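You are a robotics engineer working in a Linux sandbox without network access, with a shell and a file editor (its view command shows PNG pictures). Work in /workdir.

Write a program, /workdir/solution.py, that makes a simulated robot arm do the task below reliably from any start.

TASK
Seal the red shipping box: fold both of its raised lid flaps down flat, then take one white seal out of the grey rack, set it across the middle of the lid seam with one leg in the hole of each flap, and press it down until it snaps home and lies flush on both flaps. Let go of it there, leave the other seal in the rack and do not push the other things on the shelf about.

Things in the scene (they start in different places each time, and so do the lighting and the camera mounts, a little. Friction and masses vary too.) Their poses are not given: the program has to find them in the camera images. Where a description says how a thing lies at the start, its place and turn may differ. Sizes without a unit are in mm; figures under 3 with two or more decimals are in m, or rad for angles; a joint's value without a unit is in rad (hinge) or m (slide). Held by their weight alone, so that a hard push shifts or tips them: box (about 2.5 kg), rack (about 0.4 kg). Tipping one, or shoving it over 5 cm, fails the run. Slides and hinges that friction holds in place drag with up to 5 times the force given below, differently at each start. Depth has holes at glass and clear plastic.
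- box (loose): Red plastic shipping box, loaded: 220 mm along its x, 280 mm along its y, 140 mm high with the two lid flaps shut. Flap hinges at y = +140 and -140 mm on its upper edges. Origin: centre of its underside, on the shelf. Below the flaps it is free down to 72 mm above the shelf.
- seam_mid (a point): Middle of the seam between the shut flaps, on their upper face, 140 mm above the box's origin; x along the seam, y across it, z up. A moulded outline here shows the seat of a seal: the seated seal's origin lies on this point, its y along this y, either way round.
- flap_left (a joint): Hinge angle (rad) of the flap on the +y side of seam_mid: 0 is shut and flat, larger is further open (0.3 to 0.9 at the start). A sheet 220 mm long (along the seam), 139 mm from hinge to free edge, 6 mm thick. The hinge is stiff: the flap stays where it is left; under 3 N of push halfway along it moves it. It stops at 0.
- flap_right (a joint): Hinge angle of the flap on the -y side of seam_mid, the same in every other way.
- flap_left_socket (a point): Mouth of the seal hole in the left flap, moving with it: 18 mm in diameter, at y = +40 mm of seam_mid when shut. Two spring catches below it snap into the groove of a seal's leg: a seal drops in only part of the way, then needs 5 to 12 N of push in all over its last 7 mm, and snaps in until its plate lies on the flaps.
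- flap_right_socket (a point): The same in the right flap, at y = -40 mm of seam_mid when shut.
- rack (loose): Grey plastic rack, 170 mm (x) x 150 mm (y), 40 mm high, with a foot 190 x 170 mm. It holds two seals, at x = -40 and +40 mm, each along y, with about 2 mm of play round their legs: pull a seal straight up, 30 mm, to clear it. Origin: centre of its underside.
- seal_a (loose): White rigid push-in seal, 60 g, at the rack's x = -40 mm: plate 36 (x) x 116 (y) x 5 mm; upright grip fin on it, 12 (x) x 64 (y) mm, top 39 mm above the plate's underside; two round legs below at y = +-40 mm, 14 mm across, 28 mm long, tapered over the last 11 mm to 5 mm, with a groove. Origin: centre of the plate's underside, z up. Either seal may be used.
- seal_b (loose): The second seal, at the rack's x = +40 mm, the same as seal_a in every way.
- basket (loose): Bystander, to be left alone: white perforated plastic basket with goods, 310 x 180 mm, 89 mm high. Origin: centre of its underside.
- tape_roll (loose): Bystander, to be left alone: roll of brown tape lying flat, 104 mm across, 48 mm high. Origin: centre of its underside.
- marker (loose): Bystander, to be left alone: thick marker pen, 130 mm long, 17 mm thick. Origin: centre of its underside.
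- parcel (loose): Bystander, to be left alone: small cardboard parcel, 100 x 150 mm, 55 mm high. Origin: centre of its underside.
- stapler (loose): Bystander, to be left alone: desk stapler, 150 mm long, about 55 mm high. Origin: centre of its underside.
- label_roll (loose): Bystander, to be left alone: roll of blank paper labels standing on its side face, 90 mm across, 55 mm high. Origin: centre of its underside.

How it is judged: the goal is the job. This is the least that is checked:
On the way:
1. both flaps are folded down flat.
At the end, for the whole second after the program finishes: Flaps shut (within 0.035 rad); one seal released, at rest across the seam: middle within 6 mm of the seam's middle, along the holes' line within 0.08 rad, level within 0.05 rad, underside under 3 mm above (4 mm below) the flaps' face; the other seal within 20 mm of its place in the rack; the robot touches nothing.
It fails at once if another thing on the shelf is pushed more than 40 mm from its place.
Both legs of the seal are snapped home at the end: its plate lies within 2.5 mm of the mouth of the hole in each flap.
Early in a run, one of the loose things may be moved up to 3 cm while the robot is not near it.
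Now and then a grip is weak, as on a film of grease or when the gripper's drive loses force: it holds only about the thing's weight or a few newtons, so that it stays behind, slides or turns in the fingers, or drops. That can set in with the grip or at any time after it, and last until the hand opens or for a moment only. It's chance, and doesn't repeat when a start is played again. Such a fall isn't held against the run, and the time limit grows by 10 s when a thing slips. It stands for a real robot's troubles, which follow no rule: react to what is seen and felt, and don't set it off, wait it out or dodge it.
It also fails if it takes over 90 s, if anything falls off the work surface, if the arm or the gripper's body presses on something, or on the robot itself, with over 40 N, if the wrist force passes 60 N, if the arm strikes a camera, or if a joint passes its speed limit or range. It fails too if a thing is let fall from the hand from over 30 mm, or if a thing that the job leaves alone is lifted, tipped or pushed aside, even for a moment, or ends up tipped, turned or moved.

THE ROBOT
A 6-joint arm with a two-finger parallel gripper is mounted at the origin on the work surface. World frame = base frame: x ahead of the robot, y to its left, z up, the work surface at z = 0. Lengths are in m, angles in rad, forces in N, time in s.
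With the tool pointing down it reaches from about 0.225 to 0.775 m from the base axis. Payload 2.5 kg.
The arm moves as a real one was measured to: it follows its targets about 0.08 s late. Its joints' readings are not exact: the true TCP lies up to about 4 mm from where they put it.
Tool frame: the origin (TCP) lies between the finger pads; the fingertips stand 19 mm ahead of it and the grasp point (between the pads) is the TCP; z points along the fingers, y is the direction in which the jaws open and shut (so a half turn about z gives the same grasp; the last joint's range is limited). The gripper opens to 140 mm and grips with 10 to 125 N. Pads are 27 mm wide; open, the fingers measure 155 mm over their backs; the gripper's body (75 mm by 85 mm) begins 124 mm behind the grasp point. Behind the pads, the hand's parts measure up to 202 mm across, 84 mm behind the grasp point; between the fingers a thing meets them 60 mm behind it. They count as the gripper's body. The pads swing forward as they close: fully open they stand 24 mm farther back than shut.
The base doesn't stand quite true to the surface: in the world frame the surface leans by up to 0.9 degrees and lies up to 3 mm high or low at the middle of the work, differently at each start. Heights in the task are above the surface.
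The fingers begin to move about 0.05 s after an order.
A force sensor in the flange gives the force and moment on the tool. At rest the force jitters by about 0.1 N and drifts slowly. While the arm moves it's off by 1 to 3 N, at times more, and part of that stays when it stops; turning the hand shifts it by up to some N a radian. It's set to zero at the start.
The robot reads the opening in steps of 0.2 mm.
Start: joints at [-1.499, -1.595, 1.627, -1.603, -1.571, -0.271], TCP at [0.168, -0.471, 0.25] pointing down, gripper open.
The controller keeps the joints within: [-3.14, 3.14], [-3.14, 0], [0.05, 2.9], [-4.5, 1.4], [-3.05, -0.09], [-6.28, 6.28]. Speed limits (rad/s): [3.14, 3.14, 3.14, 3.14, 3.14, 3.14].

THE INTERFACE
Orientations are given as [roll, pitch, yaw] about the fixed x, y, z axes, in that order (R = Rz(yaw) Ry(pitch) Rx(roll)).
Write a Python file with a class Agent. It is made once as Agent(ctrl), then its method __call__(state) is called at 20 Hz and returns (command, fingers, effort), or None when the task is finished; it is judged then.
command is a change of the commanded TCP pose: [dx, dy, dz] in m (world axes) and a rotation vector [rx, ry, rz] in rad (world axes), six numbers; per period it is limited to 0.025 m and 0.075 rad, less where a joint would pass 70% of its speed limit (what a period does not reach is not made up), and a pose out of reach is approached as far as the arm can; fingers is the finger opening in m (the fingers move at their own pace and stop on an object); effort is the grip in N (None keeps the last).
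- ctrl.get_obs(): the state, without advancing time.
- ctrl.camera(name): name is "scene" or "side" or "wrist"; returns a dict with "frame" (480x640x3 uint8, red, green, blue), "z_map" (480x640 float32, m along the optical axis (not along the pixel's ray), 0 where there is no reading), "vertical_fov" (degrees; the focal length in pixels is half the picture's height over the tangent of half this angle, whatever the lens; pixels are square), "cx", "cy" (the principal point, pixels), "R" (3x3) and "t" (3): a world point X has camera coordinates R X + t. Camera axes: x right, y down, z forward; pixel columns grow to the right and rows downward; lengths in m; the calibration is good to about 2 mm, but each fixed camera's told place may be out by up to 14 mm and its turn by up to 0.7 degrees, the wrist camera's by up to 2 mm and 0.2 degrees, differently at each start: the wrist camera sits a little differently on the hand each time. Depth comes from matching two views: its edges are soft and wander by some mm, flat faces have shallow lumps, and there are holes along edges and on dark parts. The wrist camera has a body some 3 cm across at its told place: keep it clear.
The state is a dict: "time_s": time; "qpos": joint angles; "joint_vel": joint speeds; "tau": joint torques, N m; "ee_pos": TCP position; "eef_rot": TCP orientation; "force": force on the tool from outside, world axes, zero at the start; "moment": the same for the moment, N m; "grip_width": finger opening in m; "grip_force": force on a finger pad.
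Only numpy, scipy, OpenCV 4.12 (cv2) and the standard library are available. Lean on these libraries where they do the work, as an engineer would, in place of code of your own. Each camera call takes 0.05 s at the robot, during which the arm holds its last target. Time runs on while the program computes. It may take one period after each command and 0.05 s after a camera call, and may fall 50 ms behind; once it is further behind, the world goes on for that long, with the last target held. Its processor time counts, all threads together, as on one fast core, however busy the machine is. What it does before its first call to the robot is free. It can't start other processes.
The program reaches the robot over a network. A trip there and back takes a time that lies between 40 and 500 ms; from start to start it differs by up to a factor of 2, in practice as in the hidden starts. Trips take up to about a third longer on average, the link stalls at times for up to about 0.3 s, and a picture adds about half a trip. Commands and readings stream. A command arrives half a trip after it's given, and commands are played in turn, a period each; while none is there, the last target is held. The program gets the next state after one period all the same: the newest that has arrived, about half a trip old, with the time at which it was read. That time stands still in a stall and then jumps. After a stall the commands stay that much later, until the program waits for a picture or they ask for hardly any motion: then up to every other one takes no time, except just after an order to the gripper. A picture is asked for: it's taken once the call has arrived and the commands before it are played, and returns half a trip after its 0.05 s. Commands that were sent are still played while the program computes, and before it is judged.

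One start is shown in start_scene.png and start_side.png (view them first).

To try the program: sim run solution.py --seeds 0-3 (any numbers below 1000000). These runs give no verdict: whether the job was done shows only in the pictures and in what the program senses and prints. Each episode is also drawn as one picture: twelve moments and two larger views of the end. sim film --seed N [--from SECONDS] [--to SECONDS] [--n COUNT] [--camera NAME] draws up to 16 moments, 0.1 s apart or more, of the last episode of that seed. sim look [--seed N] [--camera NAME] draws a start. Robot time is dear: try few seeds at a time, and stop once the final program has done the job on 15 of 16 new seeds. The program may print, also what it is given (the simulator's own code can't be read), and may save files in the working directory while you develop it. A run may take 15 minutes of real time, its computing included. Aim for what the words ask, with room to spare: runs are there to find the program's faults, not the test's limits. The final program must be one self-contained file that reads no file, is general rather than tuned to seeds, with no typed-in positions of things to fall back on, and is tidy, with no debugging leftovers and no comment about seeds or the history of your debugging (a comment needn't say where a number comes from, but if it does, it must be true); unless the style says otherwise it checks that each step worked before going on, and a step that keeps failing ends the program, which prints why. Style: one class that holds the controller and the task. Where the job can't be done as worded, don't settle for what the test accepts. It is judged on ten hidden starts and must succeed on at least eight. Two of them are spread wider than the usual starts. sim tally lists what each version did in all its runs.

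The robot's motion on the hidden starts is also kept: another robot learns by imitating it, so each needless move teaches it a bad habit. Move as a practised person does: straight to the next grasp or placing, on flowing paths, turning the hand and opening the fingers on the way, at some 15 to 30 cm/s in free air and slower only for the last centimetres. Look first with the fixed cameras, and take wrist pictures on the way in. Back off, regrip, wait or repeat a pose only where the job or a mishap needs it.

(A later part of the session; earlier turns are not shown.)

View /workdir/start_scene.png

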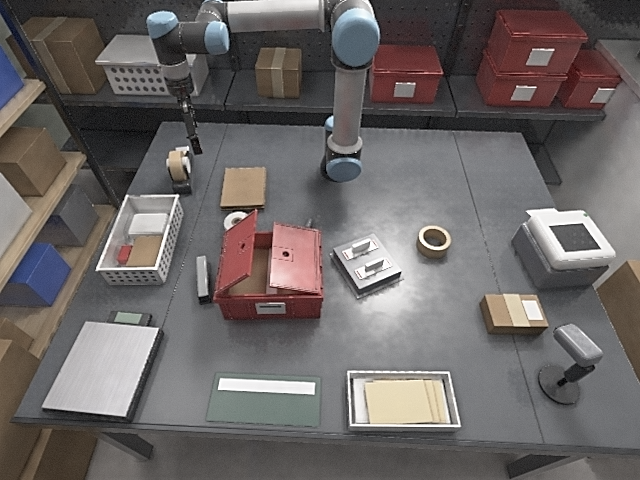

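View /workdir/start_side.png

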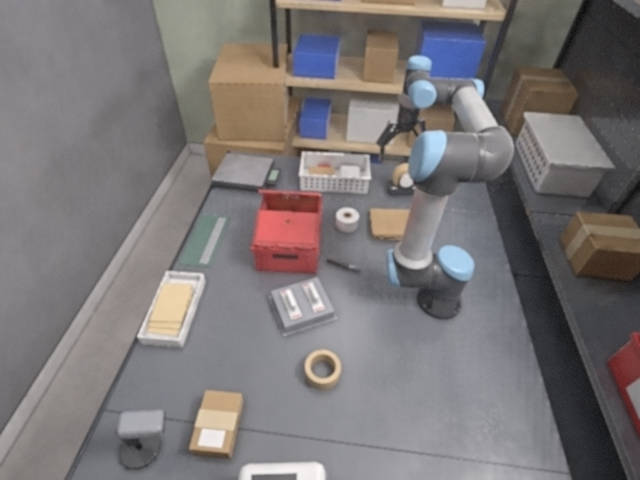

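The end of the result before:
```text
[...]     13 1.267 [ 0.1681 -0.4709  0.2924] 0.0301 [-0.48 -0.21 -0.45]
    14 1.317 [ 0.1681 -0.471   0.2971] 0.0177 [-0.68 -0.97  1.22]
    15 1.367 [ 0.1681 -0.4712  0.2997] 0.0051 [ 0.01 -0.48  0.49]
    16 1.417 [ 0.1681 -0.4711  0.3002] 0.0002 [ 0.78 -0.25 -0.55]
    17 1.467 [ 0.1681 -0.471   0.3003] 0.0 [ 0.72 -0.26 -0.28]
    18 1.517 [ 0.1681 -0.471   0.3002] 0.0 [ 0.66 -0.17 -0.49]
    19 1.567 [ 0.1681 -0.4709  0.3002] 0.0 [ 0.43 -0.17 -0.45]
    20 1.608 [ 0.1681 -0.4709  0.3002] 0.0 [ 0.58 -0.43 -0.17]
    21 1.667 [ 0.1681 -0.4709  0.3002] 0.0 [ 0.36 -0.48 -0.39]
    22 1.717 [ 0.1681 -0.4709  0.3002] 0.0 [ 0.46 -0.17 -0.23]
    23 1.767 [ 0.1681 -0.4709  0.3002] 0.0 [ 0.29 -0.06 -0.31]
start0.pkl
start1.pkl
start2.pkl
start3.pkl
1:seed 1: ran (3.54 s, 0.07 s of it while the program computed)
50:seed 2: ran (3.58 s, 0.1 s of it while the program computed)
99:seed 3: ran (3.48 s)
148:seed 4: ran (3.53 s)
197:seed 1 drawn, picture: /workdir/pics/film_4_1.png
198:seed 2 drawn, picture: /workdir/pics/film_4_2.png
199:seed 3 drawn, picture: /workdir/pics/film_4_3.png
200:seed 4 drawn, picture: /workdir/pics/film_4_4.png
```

```bash
cd /workdir; cat > util.py <<'E'
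import numpy as np, cv2, pickle
def cloud(c):
    z=c['z_map']; f=240/np.tan(np.radians(c['vertical_fov'])/2)
    v,u=np.mgrid[:480,:640]
    P=np.dstack([(u-c['cx'])/f*z,(v-c['cy'])/f*z,z])
    return (P-c['t'])@c['R'], z>0
def top(c,x0=0.1,x1=0.9,y0=-0.55,y1=0.55,res=0.002,zmax=0.3):
    P,ok=cloud(c); p=P[ok]; col=c['frame'][ok]
    m=p[:,2]<zmax; p=p[m]; col=col[m]
    o=np.argsort(p[:,2]); p=p[o]; col=col[o]
    H,W=int((x1-x0)/res),int((y1-y0)/res)
    i=((p[:,0]-x0)/res).astype(int); j=((p[:,1]-y0)/res).astype(int)
    m=(i>=0)&(i<H)&(j>=0)&(j<W)
    im=np.zeros((H,W,3),np.uint8); im[i[m],j[m]]=col[m][:,::-1]
    h=np.zeros((H,W),np.uint8); h[i[m],j[m]]=np.clip((p[m,2]+0.02)/zmax*255,1,255)
    hc=cv2.applyColorMap(h,cv2.COLORMAP_TURBO); hc[h==0]=0
    return np.hstack([im,hc])
E
python -c "
from util import *
rows=[]
for k in (0,1):
    d=pickle.load(open(f'data/start{k}.pkl','rb'))
    for n in ('scene','side'): rows.append(top(d[n],res=0.003))
cv2.imwrite('m.png',cv2.resize(np.vstack([np.hstack(rows[:2]),np.hstack(rows[2:])]),None,fx=1.35,fy=1.35,interpolation=cv2.INTER_NEAREST))
from scipy.spatial.transform import Rotation as R
c=d['wrist'];o=d['obs'];Rt=R.from_euler('xyz',o['eef_rot']).as_matrix()
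print(Rt.T@(-c['R'].T@c['t']-o['ee_pos']), Rt.T@c['R'].T)
for n in ('scene','side'): print(-d[n]['R'].T@d[n]['t'])
d=pickle.load(open(f'data/start1.pkl','rb'))
cv2.imwrite('m2.png',cv2.resize(d['scene']['frame'][170:350,200:520,::-1],None,fx=5,fy=5,interpolation=cv2.INTER_CUBIC))
"
```

View /workdir/m.png

View /workdir/m2.png

```text
[ 0.06645222 -0.01026338 -0.20540352] [[ 7.42440094e-04 -9.79749223e-01 -2.00227143e-01]
 [ 9.99999718e-01  7.49301611e-04  4.15139206e-05]
 [ 1.09357290e-04 -2.00227118e-01  9.79749503e-01]]
[ 1.17933495 -0.07750716  0.98835651]
[0.37673801 0.85947132 1.09445619]
```

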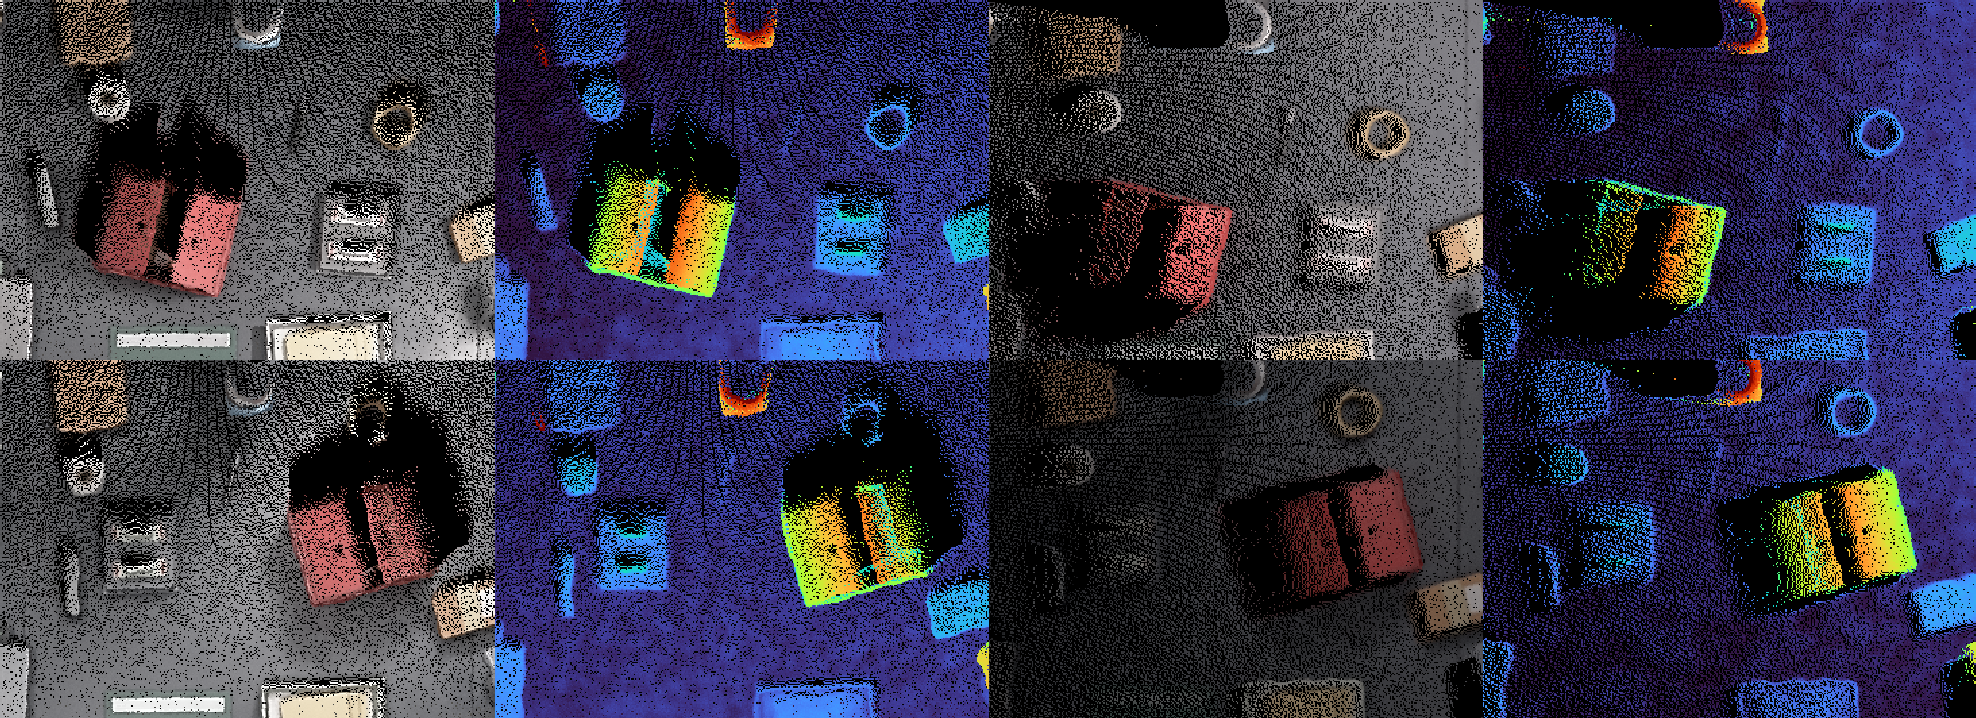

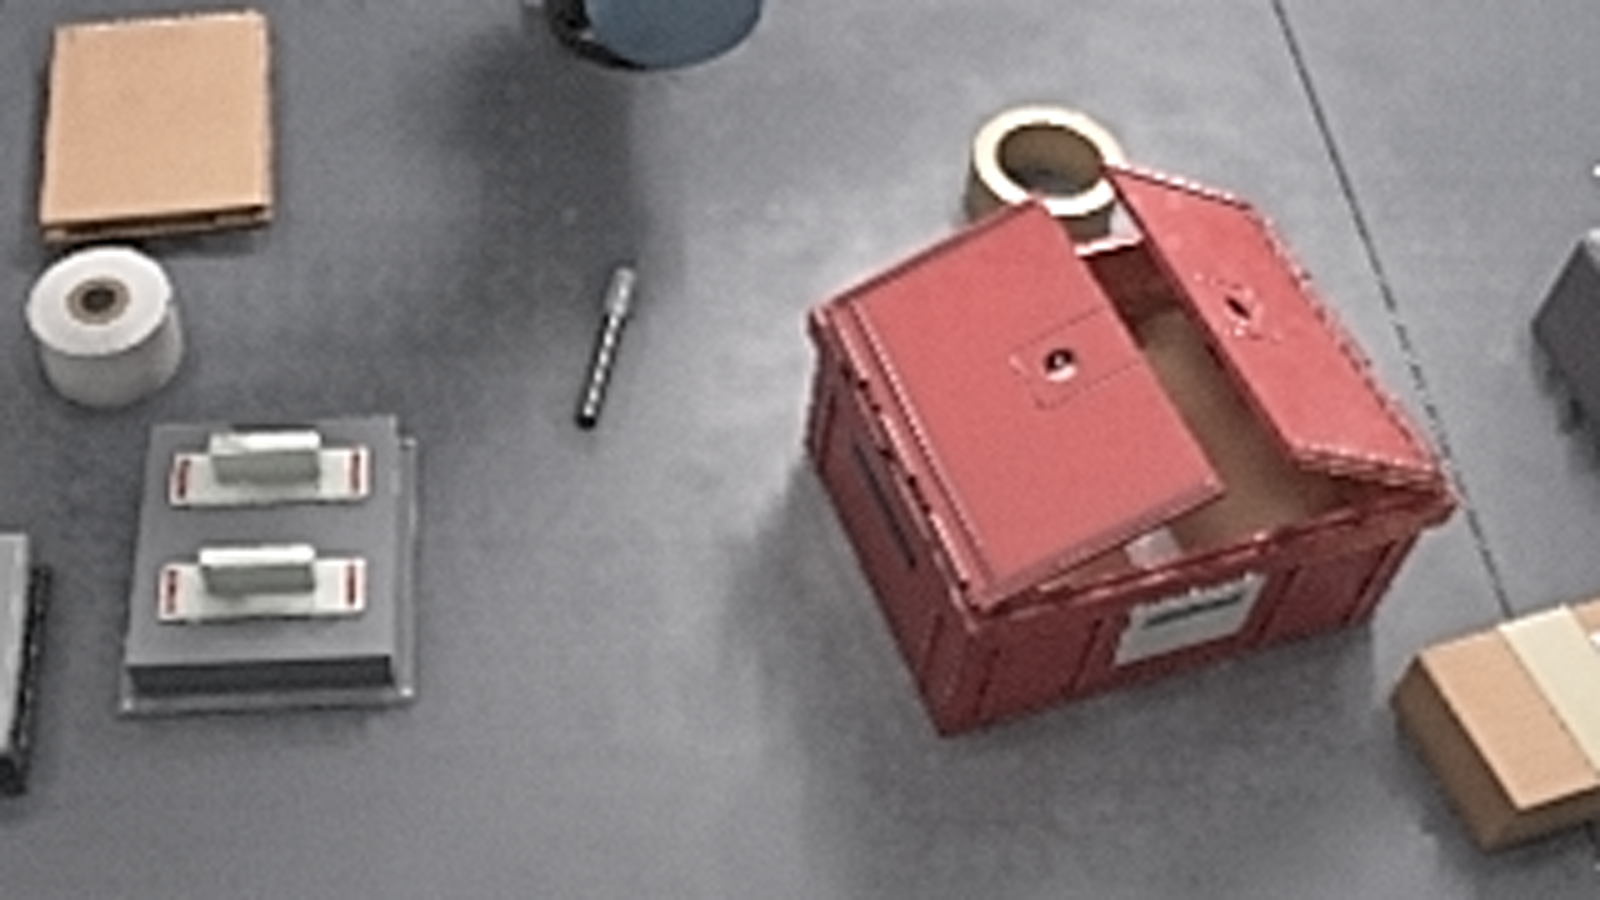

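```bash
cd /workdir; cat > solution.py <<'E'
"""Fold the red box's flaps shut, fetch a seal from the rack and snap it across the seam."""
import cv2
import numpy as np
from scipy.optimize import least_squares
from scipy.spatial.transform import Rotation

PERIOD = 0.05
UP = np.array([0.0, 0.0, 1.0])

BOX_HALF_X, BOX_HALF_Y, BOX_HEIGHT = 0.110, 0.140, 0.140
FLAP_LENGTH = 0.139
HOLE_Y = 0.040
RACK_HALF_X, RACK_HALF_Y, RACK_HEIGHT, RACK_SLOT_X = 0.085, 0.075, 0.040, 0.040
MAP_ORIGIN, MAP_CELL, MAP_SHAPE = np.array([-0.1, -0.8]), 0.005, (200, 320)


class Agent:
    def __init__(self, ctrl):
        self.ctrl = ctrl
        self.rows, self.cols = np.mgrid[:480, :640].astype(np.float32)
        self.task = self.run()
        self.state = None

    def __call__(self, state):
        if self.state is None:
            self.pos = np.array(state["ee_pos"], float)
            self.rot = Rotation.from_euler("xyz", state["eef_rot"])
            self.opening, self.effort = 0.14, 40.0
        self.state = state
        return next(self.task, None)

    @staticmethod
    def turn(yaw):
        return Rotation.from_rotvec(yaw * UP)

    @staticmethod
    def down(yaw):
        return Rotation.from_euler("xyz", [np.pi, 0.0, yaw])

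    def look(self, name):
        view = dict(self.ctrl.camera(name))
        view["f"] = 240 / np.tan(np.radians(view["vertical_fov"]) / 2)
        return view

    def cloud(self, view, step):
        z = view["z_map"][::step, ::step]
        ok = z > 0
        z = z[ok]
        x = (self.cols[::step, ::step][ok] - view["cx"]) / view["f"] * z
        y = (self.rows[::step, ::step][ok] - view["cy"]) / view["f"] * z
        return (np.column_stack([x, y, z]) - view["t"]) @ view["R"], view["frame"][::step, ::step][ok].astype(np.float32)

    @staticmethod
    def is_red(rgb):
        r, g, b = rgb[..., 0], rgb[..., 1], rgb[..., 2]
        return (r > 1.3 * g + 4) & (r > 1.3 * b + 4) & (g - b < 0.25 * (r - b))

    @staticmethod
    def fit_plane(points, height, bands):
        plane = np.array([0.0, 0.0, height])
        basis = np.column_stack([points[:, :2], np.ones(len(points))])
        for band in bands:
            near = np.abs(points[:, 2] - basis @ plane) < band
            plane = np.linalg.lstsq(basis[near], points[near, 2], rcond=None)[0]
        return plane

    def survey(self, view):
        points, rgb = self.cloud(view, 1)
        cell = np.floor((points[:, :2] - MAP_ORIGIN) / MAP_CELL).astype(int)
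        keep = np.all((cell >= 0) & (cell < MAP_SHAPE), axis=1) & (np.abs(points[:, 2] - 0.12) < 0.18)
        points, rgb, cell = points[keep], rgb[keep], cell[keep]
        plane = self.fit_plane(points[::20], 0.0, (0.04, 0.02, 0.01, 0.006))
        points[:, 2] -= points[:, :2] @ plane[:2] + plane[2]
        return points, rgb, cell

    @staticmethod
    def box_distance(params, points):
        x, y, yaw, left, right, z = params
        c, s = np.cos(yaw), np.sin(yaw)
        dx, dy, h = points[:, 0] - x, points[:, 1] - y, points[:, 2] - z - BOX_HEIGHT
        u, v = c * dx + s * dy, c * dy - s * dx
        out_u, inside = np.abs(u) - BOX_HALF_X, BOX_HALF_Y - np.abs(v)
        wall = np.hypot(np.maximum(out_u, -inside), np.maximum(h, 0))
        angle = np.where(v > 0, left, right)
        along = inside * np.cos(angle) + h * np.sin(angle)
        above = h * np.cos(angle) - inside * np.sin(angle)
        flap = np.sqrt(above ** 2 + np.maximum(out_u, 0) ** 2 + (along - np.clip(along, 0, FLAP_LENGTH)) ** 2)
        return np.minimum(wall, flap)

    def fit_box(self, points, centre, yaw):
        points = points[::max(1, len(points) // 700)]
        local = self.turn(-yaw).apply(points - [*centre, BOX_HEIGHT])
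        angles = []
        for side in (1, -1):
            on = local[(side * local[:, 1] > 0) & (local[:, 2] > 0.015)]
            angles.append(np.median(np.arctan2(on[:, 2], BOX_HALF_Y - np.abs(on[:, 1]))) if len(on) > 10 else 0.0)
        return least_squares(self.box_distance, [*centre, yaw, *angles, 0.0], args=(points,), loss="soft_l1", f_scale=0.003,
                             x_scale=[1, 1, 10, 10, 10, 1], max_nfev=25, ftol=1e-3)

    def find_box(self, points, rgb, cell):
        red = self.is_red(rgb) & (points[:, 2] > 0.03)
        mask = np.zeros(MAP_SHAPE, np.uint8)
        mask[tuple(cell[red].T)] = 1
        _, labels = cv2.connectedComponents(cv2.dilate(mask, np.ones((3, 3), np.uint8)))
        label = labels[tuple(cell[red].T)]
        points = points[red][label == np.bincount(label).argmax()]
        centre, _, angle = cv2.minAreaRect(points[:, :2].astype(np.float32))
        fits = [self.fit_box(points, centre, np.radians(angle + quarter)) for quarter in (0, -90)]
        print([(np.round(f.x,3),round(f.cost*1e3,2),f.nfev) for f in fits])
        return min(fits, key=lambda fit: fit.cost).x

    def find_rack(self, points, rgb, cell):
        index = np.ravel_multi_index(cell.T, MAP_SHAPE)
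        count = np.bincount(index, minlength=np.prod(MAP_SHAPE))

        def share(flag):
            return (np.bincount(index, flag, len(count)) / np.maximum(count, 1)).reshape(MAP_SHAPE).astype(np.float32)

        h = points[:, 2]
        grey = np.ptp(rgb, axis=1) < 0.2 * rgb.max(axis=1) + 4
        deck, fin, floor = share(grey & (np.abs(h - RACK_HEIGHT) < 0.012)), share(grey & (h > 0.055) & (h < 0.09)), share(h < 0.018)
        offsets = np.arange(-28, 29) * MAP_CELL
        dx, dy = np.meshgrid(offsets, offsets, indexing="ij")
        best = (-np.inf,)
        for yaw in np.arange(-np.pi / 2, np.pi / 2, np.pi / 18):
            u, v = np.abs(dx * np.cos(yaw) + dy * np.sin(yaw)), np.abs(dy * np.cos(yaw) - dx * np.sin(yaw))
            edge = np.maximum(u - RACK_HALF_X, v - RACK_HALF_Y)
            fins = (np.abs(u - RACK_SLOT_X) < 0.009) & (v < 0.032)
            top, ring = (edge < 0) & ~fins, (edge > 0.005) & (edge < 0.025)
            fins, top, ring = (np.float32(m / m.sum()) for m in (fins, top, ring))
            score = sum(cv2.filter2D(layer, -1, kernel) for layer, kernel in
                        ((deck, top - ring), (fin, 0.7 * fins - top), (floor, 0.3 * ring - top)))
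            peak = np.unravel_index(score.argmax(), MAP_SHAPE)
            best = max(best, (score[peak], *(MAP_ORIGIN + (np.array(peak) + 0.5) * MAP_CELL), yaw))
        return best

    def send(self, pos, rot):
        command = np.concatenate([pos - self.pos, (rot * self.rot.inv()).as_rotvec()])
        self.pos, self.rot = pos, rot
        yield command, self.opening, self.effort

    def run(self):
        yield
E
cat > t1.py <<'E'
from util import *; import time,glob
from solution import *
class C:
    def camera(s,n): return s.d[n]
c=C(); a=Agent(c)
for f in sorted(glob.glob('data/start*')):
    c.d=pickle.load(open(f,'rb'))
    for n in ('scene','side'):
        t=time.time(); s=a.survey(a.look(n)); t1=time.time(); b=a.find_box(*s); t2=time.time(); r=a.find_rack(*s); t3=time.time()
        print(f,n,np.round(r,3),np.round([t1-t,t2-t1,t3-t2],3))
E
OMP_NUM_THREADS=1 python t1.py
```

```text
[(array([ 0.592, -0.159,  1.321, -0.04 , -0.047,  0.06 ]), np.float64(27.78), 11), (array([ 0.618, -0.179, -0.241,  0.682,  0.542, -0.   ]), np.float64(9.52), 5)]
data/start0.pkl scene [1.569 0.618 0.242 0.   ] [0.083 0.02  0.826]
[(array([ 0.677, -0.161,  1.313, -0.098, -0.085,  0.058]), np.float64(21.36), 9), (array([ 0.641, -0.176, -0.255,  0.665,  0.51 , -0.   ]), np.float64(6.67), 7)]
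data/start0.pkl side [1.623 0.643 0.238 0.   ] [0.075 0.014 0.827]
[(array([ 0.505,  0.248,  0.271,  0.552,  0.41 , -0.002]), np.float64(8.45), 6), (array([ 0.48 ,  0.22 , -1.273, -0.032, -0.009,  0.039]), np.float64(19.89), 10)]
data/start1.pkl scene [ 1.482  0.523 -0.243  0.   ] [0.034 0.014 0.833]
[(array([0.492, 0.249, 0.264, 0.518, 0.433, 0.   ]), np.float64(7.0), 9), (array([ 0.514,  0.28 , -1.326, -0.031, -0.075,  0.046]), np.float64(19.35), 13)]
data/start1.pkl side [ 1.199  0.508 -0.253  0.   ] [0.04  0.017 0.834]
[(array([ 0.544,  0.169,  0.048,  0.683,  0.706, -0.001]), np.float64(5.99), 9), (array([ 0.515,  0.163, -1.523, -0.031, -0.072,  0.066]), np.float64(24.72), 8)]
data/start2.pkl scene [ 1.594  0.612 -0.238  0.   ] [0.053 0.015 0.835]
[(array([ 0.537,  0.174,  0.052,  0.673,  0.705, -0.   ]), np.float64(5.74), 8), (array([ 0.569,  0.195, -1.546, -0.028, -0.025,  0.059]), np.float64(23.89), 12)]
data/start2.pkl side [ 1.181  0.612 -0.238  0.   ] [0.044 0.017 0.826]
[(array([ 0.595, -0.072,  1.304,  0.095,  0.15 ,  0.039]), np.float64(32.29), 7), (array([ 0.621, -0.093, -0.252,  0.844,  0.387,  0.001]), np.float64(9.87), 6)]
data/start3.pkl scene [1.389 0.488 0.242 0.   ] [0.039 0.013 0.833]
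[(array([ 0.665, -0.079,  1.332, -0.243, -0.254,  0.079]), np.float64(23.03), 15), (array([ 0.63 , -0.096, -0.241,  0.825,  0.399,  0.002]), np.float64(6.84), 6)]
data/start3.pkl side [1.674 0.493 0.232 0.   ] [0.037 0.017 0.833]
```

```bash
cd /workdir; python - <<'E'
s=open('solution.py').read()
s=s.replace("from scipy.optimize","from numpy.lib.stride_tricks import sliding_window_view\nfrom scipy.interpolate import BSpline\nfrom scipy.optimize")
s=s.replace("        print([(np.round(f.x,3),round(f.cost*1e3,2),f.nfev) for f in fits])\n","")
i=s.index("        deck, fin, floor ="); j=s.index("    def send")
s=s[:i]+'''        layers = np.stack([share(grey & (np.abs(h - RACK_HEIGHT) < 0.012)), share(grey & (h > 0.055) & (h < 0.09)), share(h < 0.018)])
        margin = self.rack_templates.shape[-1] // 2
        likely = 2 * np.argwhere(cv2.blur(layers[0], (25, 25))[::2, ::2] > 0.2)
        windows = sliding_window_view(np.pad(layers, ((0, 0), (margin,) * 2, (margin,) * 2)), self.rack_templates.shape[1:])[0]
        score = np.tensordot(windows[tuple(likely.T)], self.rack_templates, ((1, 2, 3), (1, 2, 3)))
        place, turn = np.unravel_index(score.argmax(), score.shape)
        return score.max(), MAP_ORIGIN + (likely[place] + 0.5) * MAP_CELL, RACK_YAWS[turn]

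    @staticmethod
    def rack_template(yaw):
        offsets = np.arange(-28, 29) * MAP_CELL
        dx, dy = np.meshgrid(offsets, offsets, indexing="ij")
        u, v = np.abs(dx * np.cos(yaw) + dy * np.sin(yaw)), np.abs(dy * np.cos(yaw) - dx * np.sin(yaw))
        edge = np.maximum(u - RACK_HALF_X, v - RACK_HALF_Y)
        fins = (np.abs(u - RACK_SLOT_X) < 0.009) & (v < 0.032)
        fins, deck, ring = (m / m.sum() for m in (fins, (edge < 0) & ~fins, (edge > 0.005) & (edge < 0.025)))
        return np.float32([deck - ring, 0.7 * fins - deck, 0.3 * ring - deck])

'''+s[j:]
s=s.replace("        self.task =","        self.rack_templates = np.array([self.rack_template(yaw) for yaw in RACK_YAWS])\n        self.task =")
s=s.replace("\n\n\nclass","\nRACK_YAWS = np.radians(np.arange(-90, 90, 5))\n\n\nclass")
s=s[:s.index("    def run")]+'''    def wait(self, seconds):
        for _ in range(round(seconds / PERIOD)):
            yield from self.send(self.pos, self.rot)

    def plan(self, points, rot=None, speed=0.28, start_speed=0.0, end_speed=0.0):
        points = np.array([self.pos, *points])
        degree = min(2, len(points) - 1)
        knots = np.r_[[0] * degree, np.linspace(0, 1, len(points) - degree + 1), [1] * degree]
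        curve = BSpline(knots, points, degree)(np.linspace(0, 1, 200))
        s = np.r_[0, np.cumsum(np.linalg.norm(np.diff(curve, axis=0), axis=1) + 1e-8)]
        spin = ((self.rot if rot is None else rot) * self.rot.inv()).as_rotvec()
        share = np.clip(s / s[-1], 0, 1)
        v = np.minimum(speed, np.sqrt(np.minimum(start_speed ** 2 + 1.6 * s, end_speed ** 2 + 1.6 * (s[-1] - s))))
        dt = np.maximum(2 * np.diff(s) / (v[1:] + v[:-1]), np.diff(share) * np.linalg.norm(spin) / 1.2)
        t = np.r_[0, np.cumsum(dt)]
        times = np.linspace(0, t[-1], int(np.ceil(t[-1] / PERIOD)) + 1)[1:]
        return [(np.array([np.interp(when, t, axis) for axis in curve.T]),
                 Rotation.from_rotvec(np.interp(when, t, share) * spin) * self.rot) for when in times]

    def glide(self, *args, **kw):
        for pos, rot in self.plan(*args, **kw):
            yield from self.send(pos, rot)

'''
open('base.py','w').write(s)
E
cat > tail1.py <<'E'
    def save(self,name):
        import pickle
        v=self.look('wrist'); v['state']=self.state; v['pos']=self.pos; v['rot']=self.rot.as_matrix()
        pickle.dump(v,open(f'/workdir/data/w_{self.tag}_{name}.pkl','wb')); return v
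    def run(self):
        v=self.look('scene'); self.tag='%04d'%(abs(v['t'][0]*1e5)%1e4); print(self.tag)
        s=self.survey(v); box=self.find_box(*s); sc,rack,ryaw=self.find_rack(*s); print(box,sc,rack,ryaw)
        yaw=(box[2]+np.pi/2)%np.pi-np.pi/2
        over=np.r_[box[:2],0.31]
        yield from self.glide([(self.pos+over)/2+[0,0,0.04],over],self.down(yaw))
        v=self.save('box')
        p,rgb=self.cloud(v,3); p=p[self.is_red(rgb)&(p[:,2]>0.05)&(p[:,2]<0.28)&(np.linalg.norm(p[:,:2]-box[:2],axis=1)<0.22)]
        box=self.fit_box(p,box[:2],yaw).x; print(box); yaw=box[2]
        lid=box[5]+0.14
        def op(z):
            h=z-0.019-lid
            w=0.14
            for i in range(4):
                back=0.1*(0.9988-np.sqrt(1-(w/0.2-0.049)**2))
                w=min(0.14,2*(0.14-np.sqrt(max(0.115**2-(h+back)**2,0))))
            return w
        for pos,rot in self.plan([np.r_[box[:2],0.26],np.r_[box[:2],lid+0.026]],self.down(yaw),speed=0.1,end_speed=0.01):
            self.opening=op(pos[2]); yield from self.send(pos,rot); self.log()
        for i in range(80):
            yield from self.send(self.pos-0.0003*UP,self.rot); self.log()
            if self.state['force'][2]>25: break
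        for i in range(5):
            yield from self.wait(0.05); self.log()
        yield from self.glide([self.pos+0.08*UP])
        self.save('shut')
        sy=1 if box[1]>rack[1] else -1
        ryaw=(ryaw+np.pi/2)%np.pi-np.pi/2+sy*np.pi/2
        yield from self.glide([np.r_[rack,0.24],np.r_[rack,0.16]],self.down(ryaw))
        self.save('rack')
        self.opening=0.08
        yield from self.wait(0.5)
        self.save('rack80')
    def log(self):
        s=self.state; print('%.2f z %.4f cmd %.4f w %.4f'%(s['time_s'],s['ee_pos'][2],self.pos[2],s['grip_width']),np.round(s['force'],1),round(s['grip_force'],1))
E
cat base.py tail1.py > dev.py; sim run dev.py --seeds 3-4 > o.txt; cat o.txt
```

```text
seed 3: ran (14.47 s, 1.52 s of it while the program computed)
  peaks (forces smoothed over 0.04 s; joint_speed as a share of its limit): {'wrist_N': 43.44, 'joint_speed': 0.48}
  printed:
    8650
    [ 0.54377462  0.16890131  0.04819058  0.68254516  0.70578858 -0.00124302] 1.6013863 [ 0.6125 -0.2375] 0.08726646259971647
    [0.55891973 0.1581586  0.05084269 0.68379828 0.70835457 0.00246083]
    4.92 z 0.3099 cmd 0.3091 w 0.1401 [-2.3  0.4 -0.5] 0.0
    4.98 z 0.3100 cmd 0.3062 w 0.1401 [-2.7  0.4 -0.6] 0.0
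    5.03 z 0.3099 cmd 0.3018 w 0.1401 [-2.4  0.4 -0.4] 0.0
    5.08 z 0.3094 cmd 0.2970 w 0.1401 [-2.2 -0.1  0.5] 0.0
    5.13 z 0.3076 cmd 0.2922 w 0.1401 [-1.8  0.1  0.4] 0.0
    5.18 z 0.3042 cmd 0.2873 w 0.1401 [-2.3 -0.1 -0.3] 0.0
    5.23 z 0.2998 cmd 0.2825 w 0.1401 [-2.2 -0.6 -0.3] 0.0
    5.28 z 0.2950 cmd 0.2776 w 0.1401 [-1.8 -0.2 -1.3] 0.0
    5.33 z 0.2901 cmd 0.2727 w 0.1401 [-1.6  0.1 -0.3] 0.0
    5.38 z 0.2852 cmd 0.2678 w 0.1401 [-1.3 -0.5 -0.1] 0.0
    5.43 z 0.2804 cmd 0.2629 w 0.1401 [-1.8  0.1  0.1] 0.0
    5.48 z 0.2755 cmd 0.2580 w 0.1401 [-2.1 -0.3 -0.2] 0.0
    5.53 z 0.2706 cmd 0.2530 w 0.1401 [-1.9  0.4 -0.7] 0.0
    5.58 z 0.2657 cmd 0.2481 w 0.1401 [-1.6  0.1 -0.5] 0.0
    5.63 z 0.2608 cmd 0.2431 w 0.1401 [-1.8 -0.4 -0.5] 0.0
    5.68 z 0.2558 cmd 0.2382 w 0.1401 [-2.4 -0.1  0.2] 0.0
    5.73 z 0.2509 cmd 0.2332 w 0.1401 [-2.2 -0.2  0.8] 0.0
    5.78 z 0.2459 cmd 0.2282 w 0.1401 [-1.6 -0.7 -0.6] 0.0
    5.83 z 0.2410 cmd 0.2233 w 0.1401 [-1.8 -0.3 -0.7] 0.0
    5.88 z 0.2360 cmd 0.2183 w 0.1401 [-2.8  1.1 -1. ] 0.0
    5.93 z 0.2310 cmd 0.2133 w 0.1350 [-1.9  0.7 -0.3] 0.0
    5.98 z 0.2261 cmd 0.2083 w 0.1265 [-2.2  0.5 -0.3] 0.0
    6.03 z 0.2211 cmd 0.2033 w 0.1141 [-2.5  0.3 -0.6] 0.0
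    6.08 z 0.2164 cmd 0.1983 w 0.1017 [-3.4 -1.2  4.7] 3.1
    6.12 z 0.2124 cmd 0.1933 w 0.0913 [-3.9 -2.   3.7] 3.1
    6.18 z 0.2065 cmd 0.1884 w 0.0768 [-1.9 -6.   2.5] 3.0
    6.23 z 0.2015 cmd 0.1834 w 0.0660 [-3.9 -4.2  4.6] 3.3
    6.28 z 0.1966 cmd 0.1784 w 0.0614 [-3.5 -2.2  6.7] 3.4
    6.33 z 0.1917 cmd 0.1735 w 0.0580 [-4.7 -0.2  6.4] 3.5
    6.38 z 0.1867 cmd 0.1700 w 0.0554 [-4.1  2.   7.4] 3.5
    6.43 z 0.1818 cmd 0.1685 w 0.0534 [-3.6  1.8  7.4] 3.5
    6.48 z 0.1770 cmd 0.1682 w 0.0518 [-3.   2.7  7.5] 3.5
    6.53 z 0.1729 cmd 0.1679 w 0.0511 [-2.8  3.7  7. ] 3.4
    6.58 z 0.1703 cmd 0.1676 w 0.0506 [-1.9  4.4  6.8] 3.4
    6.63 z 0.1692 cmd 0.1673 w 0.0506 [-1.3  4.4  7.2] 3.4
    6.68 z 0.1687 cmd 0.1670 w 0.0506 [-2.6  4.2  7.6] 3.4
    6.73 z 0.1684 cmd 0.1667 w 0.0506 [-2.3  4.3  7.7] 3.4
    6.78 z 0.1682 cmd 0.1664 w 0.0506 [-2.4  4.   7.7] 3.4
    6.83 z 0.1679 cmd 0.1661 w 0.0506 [-3.   3.5  7.6] 3.4
    6.88 z 0.1676 cmd 0.1658 w 0.0506 [-2.7  3.6  7.2] 3.4
    6.92 z 0.1673 cmd 0.1655 w 0.0506 [-2.7  4.   7.3] 3.4
    6.98 z 0.1670 cmd 0.1652 w 0.0506 [-2.7  4.1  7.3] 3.4
    7.03 z 0.1667 cmd 0.1649 w 0.0506 [-2.8  3.6  7.2] 3.4
    7.08 z 0.1664 cmd 0.1646 w 0.0506 [-2.6  3.3  7.3] 3.4
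    7.13 z 0.1661 cmd 0.1643 w 0.0506 [-2.5  3.1  6.8] 3.4
    7.18 z 0.1658 cmd 0.1640 w 0.0506 [-2.4  3.6  7.1] 3.4
    7.23 z 0.1655 cmd 0.1637 w 0.0506 [-2.1  2.9  7.2] 3.4
    7.28 z 0.1652 cmd 0.1634 w 0.0506 [-2.2  3.1  7.3] 3.5
    7.32 z 0.1650 cmd 0.1631 w 0.0506 [-2.6  3.6  6.9] 3.5
    7.32 z 0.1650 cmd 0.1628 w 0.0506 [-2.6  3.6  6.9] 3.5
    7.43 z 0.1643 cmd 0.1625 w 0.0506 [-2.3  3.8  6.6] 3.5
    7.47 z 0.1642 cmd 0.1622 w 0.0506 [-2.3  3.7  6.6] 3.5
    7.53 z 0.1640 cmd 0.1619 w 0.0506 [-2.4  3.3  6.8] 3.5
    7.58 z 0.1638 cmd 0.1616 w 0.0506 [-2.3  3.1  6.8] 3.5
    7.63 z 0.1635 cmd 0.1613 w 0.0506 [-2.   3.6  6.8] 3.5
    7.68 z 0.1632 cmd 0.1610 w 0.0506 [-2.5  4.   7.3] 3.5
    7.73 z 0.1629 cmd 0.1607 w 0.0506 [-2.   3.3  7.1] 3.5
    7.78 z 0.1626 cmd 0.1604 w 0.0506 [-2.1  3.7  6.8] 3.5
    7.83 z 0.1623 cmd 0.1601 w 0.0506 [-2.   3.8  6.7] 3.5
    7.88 z 0.1620 cmd 0.1598 w 0.0506 [-2.   3.6  7.1] 3.5
    7.93 z 0.1617 cmd 0.1595 w 0.0506 [-1.9  3.8  7.1] 3.5
    7.97 z 0.1615 cmd 0.1592 w 0.0506 [-1.9  4.2  6.5] 3.5
    8.03 z 0.1611 cmd 0.1589 w 0.0506 [-2.   3.6  6.9] 3.5
    8.08 z 0.1608 cmd 0.1586 w 0.0506 [-1.9  3.6  6.8] 3.5
    8.13 z 0.1605 cmd 0.1583 w 0.0506 [-2.2  3.6  6.9] 3.5
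    8.18 z 0.1602 cmd 0.1580 w 0.0506 [-1.9  3.   6.7] 3.5
    8.22 z 0.1600 cmd 0.1577 w 0.0506 [-2.1  3.6  6.4] 3.5
    8.28 z 0.1597 cmd 0.1574 w 0.0506 [-2.3  4.   6.6] 3.5
    8.33 z 0.1593 cmd 0.1571 w 0.0506 [-1.6  3.6  6.5] 3.5
    8.38 z 0.1590 cmd 0.1568 w 0.0506 [-2.   3.1  6.9] 3.5
    8.43 z 0.1587 cmd 0.1565 w 0.0506 [-1.7  3.4  6.7] 3.5
    8.48 z 0.1584 cmd 0.1562 w 0.0506 [-1.9  3.6  6.5] 3.5
    8.53 z 0.1581 cmd 0.1559 w 0.0506 [-1.8  3.6  6.4] 3.5
    8.57 z 0.1579 cmd 0.1556 w 0.0506 [-1.6  3.7  6.3] 3.5
    8.63 z 0.1575 cmd 0.1553 w 0.0506 [-1.8  4.3  5.9] 3.5
    8.68 z 0.1572 cmd 0.1550 w 0.0506 [-1.8  4.2  6.4] 3.5
    8.72 z 0.1570 cmd 0.1547 w 0.0506 [-1.6  4.1  6.4] 3.5
    8.78 z 0.1566 cmd 0.1544 w 0.0506 [-1.9  4.4  6.6] 3.5
    8.83 z 0.1564 cmd 0.1541 w 0.0506 [-2.7  4.2  9.6] 5.1
    8.88 z 0.1563 cmd 0.1538 w 0.0506 [-4.6  4.  12.6] 6.7
    8.93 z 0.1562 cmd 0.1535 w 0.0506 [-5.7  4.  15.4] 8.1
    8.98 z 0.1561 cmd 0.1532 w 0.0506 [-7.1  3.8 19.3] 10.0
    9.03 z 0.1560 cmd 0.1529 w 0.0506 [-8.6  3.8 22. ] 11.4
    9.08 z 0.1560 cmd 0.1526 w 0.0506 [-10.4   3.8  25.8] 13.4
    9.13 z 0.1559 cmd 0.1526 w 0.0506 [-11.8   3.3  28.9] 15.0
    9.18 z 0.1558 cmd 0.1526 w 0.0506 [-13.6   3.   32.4] 16.7
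    9.23 z 0.1558 cmd 0.1526 w 0.0506 [-15.2   2.8  35.8] 18.4
    9.28 z 0.1557 cmd 0.1526 w 0.0506 [-16.7   2.5  39.3] 20.1
    9.33 z 0.1557 cmd 0.1526 w 0.0506 [-17.4   2.5  40.6] 20.7
seed 4: ran (13.55 s, 1.48 s of it while the program computed)
  peaks (forces smoothed over 0.04 s; joint_speed as a share of its limit): {'wrist_N': 38.69, 'joint_speed': 0.41}
  printed:
    5443
    [ 6.21224444e-01 -9.25406609e-02 -2.51843359e-01  8.43805750e-01
      3.87136363e-01  5.54462229e-04] 1.3883524 [0.4825 0.2425] 0.08726646259971647
    [ 6.42370065e-01 -1.04524492e-01 -2.48002739e-01  8.57047217e-01
      3.88339544e-01  4.87502557e-04]
    4.59 z 0.3099 cmd 0.3091 w 0.1401 [ 3.9 -1.3 -0.3] 0.0
    4.65 z 0.3099 cmd 0.3065 w 0.1401 [ 3.8 -1.3 -0.1] 0.0
    4.70 z 0.3099 cmd 0.3022 w 0.1401 [ 3.9 -1.7  0.3] 0.0
    4.74 z 0.3096 cmd 0.2976 w 0.1401 [ 3.8 -1.2  0.9] 0.0
    4.79 z 0.3082 cmd 0.2930 w 0.1401 [ 3.7 -2.3  1.9] 0.0
    4.84 z 0.3052 cmd 0.2883 w 0.1401 [ 3.9 -0.9  1.9] 0.0
    4.89 z 0.3011 cmd 0.2836 w 0.1401 [ 4.3 -0.6  0.6] 0.0
    4.94 z 0.2965 cmd 0.2789 w 0.1401 [ 3.2 -1.3  0.1] 0.0
    5.00 z 0.2911 cmd 0.2741 w 0.1401 [ 4.1 -0.9 -0.5] 0.0
    5.05 z 0.2868 cmd 0.2693 w 0.1401 [ 4.1 -0.7 -0.1] 0.0
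    5.09 z 0.2831 cmd 0.2645 w 0.1401 [3.5 0.  0.2] 0.0
    5.15 z 0.2776 cmd 0.2597 w 0.1401 [ 3.8 -0.1 -0. ] 0.0
    5.20 z 0.2728 cmd 0.2548 w 0.1401 [ 4.1 -1.7  0. ] 0.0
    5.24 z 0.2688 cmd 0.2500 w 0.1401 [ 4.5 -1.5 -0.5] 0.0
    5.29 z 0.2640 cmd 0.2451 w 0.1401 [ 4.  -1.3  1. ] 0.0
    5.35 z 0.2584 cmd 0.2402 w 0.1401 [ 3.2 -1.8 -0.4] 0.0
    5.39 z 0.2543 cmd 0.2353 w 0.1401 [ 3.  -1.3  0.4] 0.0
    5.44 z 0.2495 cmd 0.2304 w 0.1401 [ 3.2 -1.1  0.1] 0.0
    5.50 z 0.2438 cmd 0.2255 w 0.1401 [ 4.1 -1.7  0.3] 0.0
    5.54 z 0.2397 cmd 0.2206 w 0.1401 [ 3.8 -1.7 -0.8] 0.0
    5.59 z 0.2348 cmd 0.2157 w 0.1401 [ 4.5 -0.8  0.1] 0.0
    5.65 z 0.2291 cmd 0.2108 w 0.1341 [ 4.2 -1.3 -0.4] 0.0
    5.69 z 0.2252 cmd 0.2058 w 0.1242 [4.7 2.4 7. ] 2.6
    5.74 z 0.2206 cmd 0.2009 w 0.1116 [4.  0.5 6.9] 2.5
    5.79 z 0.2158 cmd 0.1960 w 0.0991 [1.  0.9 6.8] 2.5
    5.84 z 0.2107 cmd 0.1910 w 0.0867 [1.1 4.1 3.5] 2.4
    5.89 z 0.2056 cmd 0.1861 w 0.0741 [4.  5.1 2.4] 2.4
    5.94 z 0.2007 cmd 0.1812 w 0.0660 [2.7 0.6 4.9] 3.2
    5.99 z 0.1959 cmd 0.1762 w 0.0619 [1.9 2.2 5.3] 3.2
    6.04 z 0.1910 cmd 0.1714 w 0.0584 [1.3 1.6 5.3] 3.2
    6.09 z 0.1861 cmd 0.1680 w 0.0557 [0.2 1.2 5.9] 3.2
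    6.15 z 0.1803 cmd 0.1665 w 0.0534 [-0.8 -0.2  5.9] 3.3
    6.20 z 0.1755 cmd 0.1662 w 0.0520 [-0.7 -0.1  7.2] 3.3
    6.25 z 0.1712 cmd 0.1659 w 0.0511 [-0.8 -2.2  6.9] 3.2
    6.29 z 0.1687 cmd 0.1656 w 0.0508 [-0.7 -2.9  6.8] 3.2
    6.34 z 0.1672 cmd 0.1653 w 0.0506 [-0.5 -3.8  6.9] 3.2
    6.39 z 0.1666 cmd 0.1650 w 0.0506 [-0.5 -3.6  7.6] 3.2
    6.44 z 0.1663 cmd 0.1647 w 0.0506 [-1.1 -3.5  7.6] 3.2
    6.50 z 0.1660 cmd 0.1644 w 0.0506 [-0.9 -3.2  7.4] 3.2
    6.54 z 0.1658 cmd 0.1641 w 0.0506 [-0.7 -3.5  7.6] 3.2
    6.60 z 0.1654 cmd 0.1638 w 0.0506 [-0.6 -3.1  7.8] 3.2
    6.65 z 0.1652 cmd 0.1635 w 0.0506 [-0.6 -3.7  7.8] 3.2
    6.70 z 0.1649 cmd 0.1632 w 0.0506 [-0.2 -3.8  7.3] 3.2
    6.74 z 0.1646 cmd 0.1629 w 0.0506 [-0.2 -3.4  7.6] 3.2
    6.79 z 0.1643 cmd 0.1626 w 0.0506 [-0.3 -3.7  7.4] 3.3
    6.84 z 0.1640 cmd 0.1623 w 0.0506 [ 0.7 -3.2  7.3] 3.3
    6.90 z 0.1637 cmd 0.1620 w 0.0506 [ 0.6 -3.5  7.3] 3.3
    6.95 z 0.1634 cmd 0.1617 w 0.0506 [ 0.4 -3.6  7.6] 3.3
    6.99 z 0.1631 cmd 0.1614 w 0.0506 [ 0.5 -4.   7.3] 3.3
    7.05 z 0.1628 cmd 0.1611 w 0.0506 [ 0.2 -3.6  7.5] 3.3
    7.10 z 0.1625 cmd 0.1608 w 0.0506 [ 0.2 -4.2  7.5] 3.3
    7.15 z 0.1622 cmd 0.1605 w 0.0506 [ 0.4 -4.3  7.5] 3.3
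    7.20 z 0.1619 cmd 0.1602 w 0.0506 [ 0.5 -4.   7.3] 3.3
    7.24 z 0.1616 cmd 0.1599 w 0.0506 [ 0.6 -3.7  7.3] 3.3
    7.29 z 0.1613 cmd 0.1596 w 0.0506 [ 1.  -3.9  7.4] 3.3
    7.34 z 0.1610 cmd 0.1593 w 0.0506 [ 0.8 -3.4  7.5] 3.3
    7.39 z 0.1607 cmd 0.1590 w 0.0506 [ 0.8 -3.9  7. ] 3.3
    7.44 z 0.1604 cmd 0.1587 w 0.0506 [ 0.4 -3.9  6.8] 3.3
    7.49 z 0.1601 cmd 0.1584 w 0.0506 [ 0.3 -3.9  6.8] 3.3
    7.55 z 0.1598 cmd 0.1581 w 0.0506 [ 0.5 -3.6  7. ] 3.3
    7.60 z 0.1595 cmd 0.1578 w 0.0506 [ 0.6 -3.6  6.8] 3.3
    7.64 z 0.1592 cmd 0.1575 w 0.0506 [ 0.3 -3.3  6.8] 3.3
    7.69 z 0.1589 cmd 0.1572 w 0.0506 [ 0.6 -3.8  6.7] 3.3
    7.74 z 0.1586 cmd 0.1569 w 0.0506 [ 0.8 -3.7  6.4] 3.3
    7.79 z 0.1583 cmd 0.1566 w 0.0506 [ 1.1 -3.5  6.5] 3.3
    7.84 z 0.1580 cmd 0.1563 w 0.0506 [ 1.  -3.6  6.4] 3.3
    7.90 z 0.1578 cmd 0.1560 w 0.0506 [-0.1 -2.5 10.3] 5.3
    7.94 z 0.1577 cmd 0.1557 w 0.0506 [-1.3 -2.3 12.4] 6.3
    8.00 z 0.1576 cmd 0.1554 w 0.0506 [-2.2 -1.5 15.2] 7.7
    8.04 z 0.1575 cmd 0.1551 w 0.0506 [-3.1 -1.4 17.1] 8.7
    8.10 z 0.1574 cmd 0.1548 w 0.0506 [-4.5 -1.1 20.1] 10.2
    8.14 z 0.1574 cmd 0.1545 w 0.0506 [-4.7 -0.7 22.3] 11.2
    8.20 z 0.1573 cmd 0.1542 w 0.0506 [-6.2 -0.2 24.9] 12.6
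    8.24 z 0.1572 cmd 0.1539 w 0.0508 [-7.1  0.3 27. ] 13.7
    8.29 z 0.1571 cmd 0.1539 w 0.0508 [-8.3  0.7 29.6] 14.9
    8.35 z 0.1570 cmd 0.1539 w 0.0508 [-9.7  1.2 32.7] 16.5
    8.39 z 0.1570 cmd 0.1539 w 0.0508 [-10.5   1.8  35. ] 17.6
    8.45 z 0.1570 cmd 0.1539 w 0.0508 [-10.8   1.7  35.3] 17.8
    8.49 z 0.1570 cmd 0.1539 w 0.0508 [-10.8   1.7  35.6] 17.7
seed 3 drawn, picture: /workdir/pics/film_6_3.png
seed 4 drawn, picture: /workdir/pics/film_6_4.png
2 run
```

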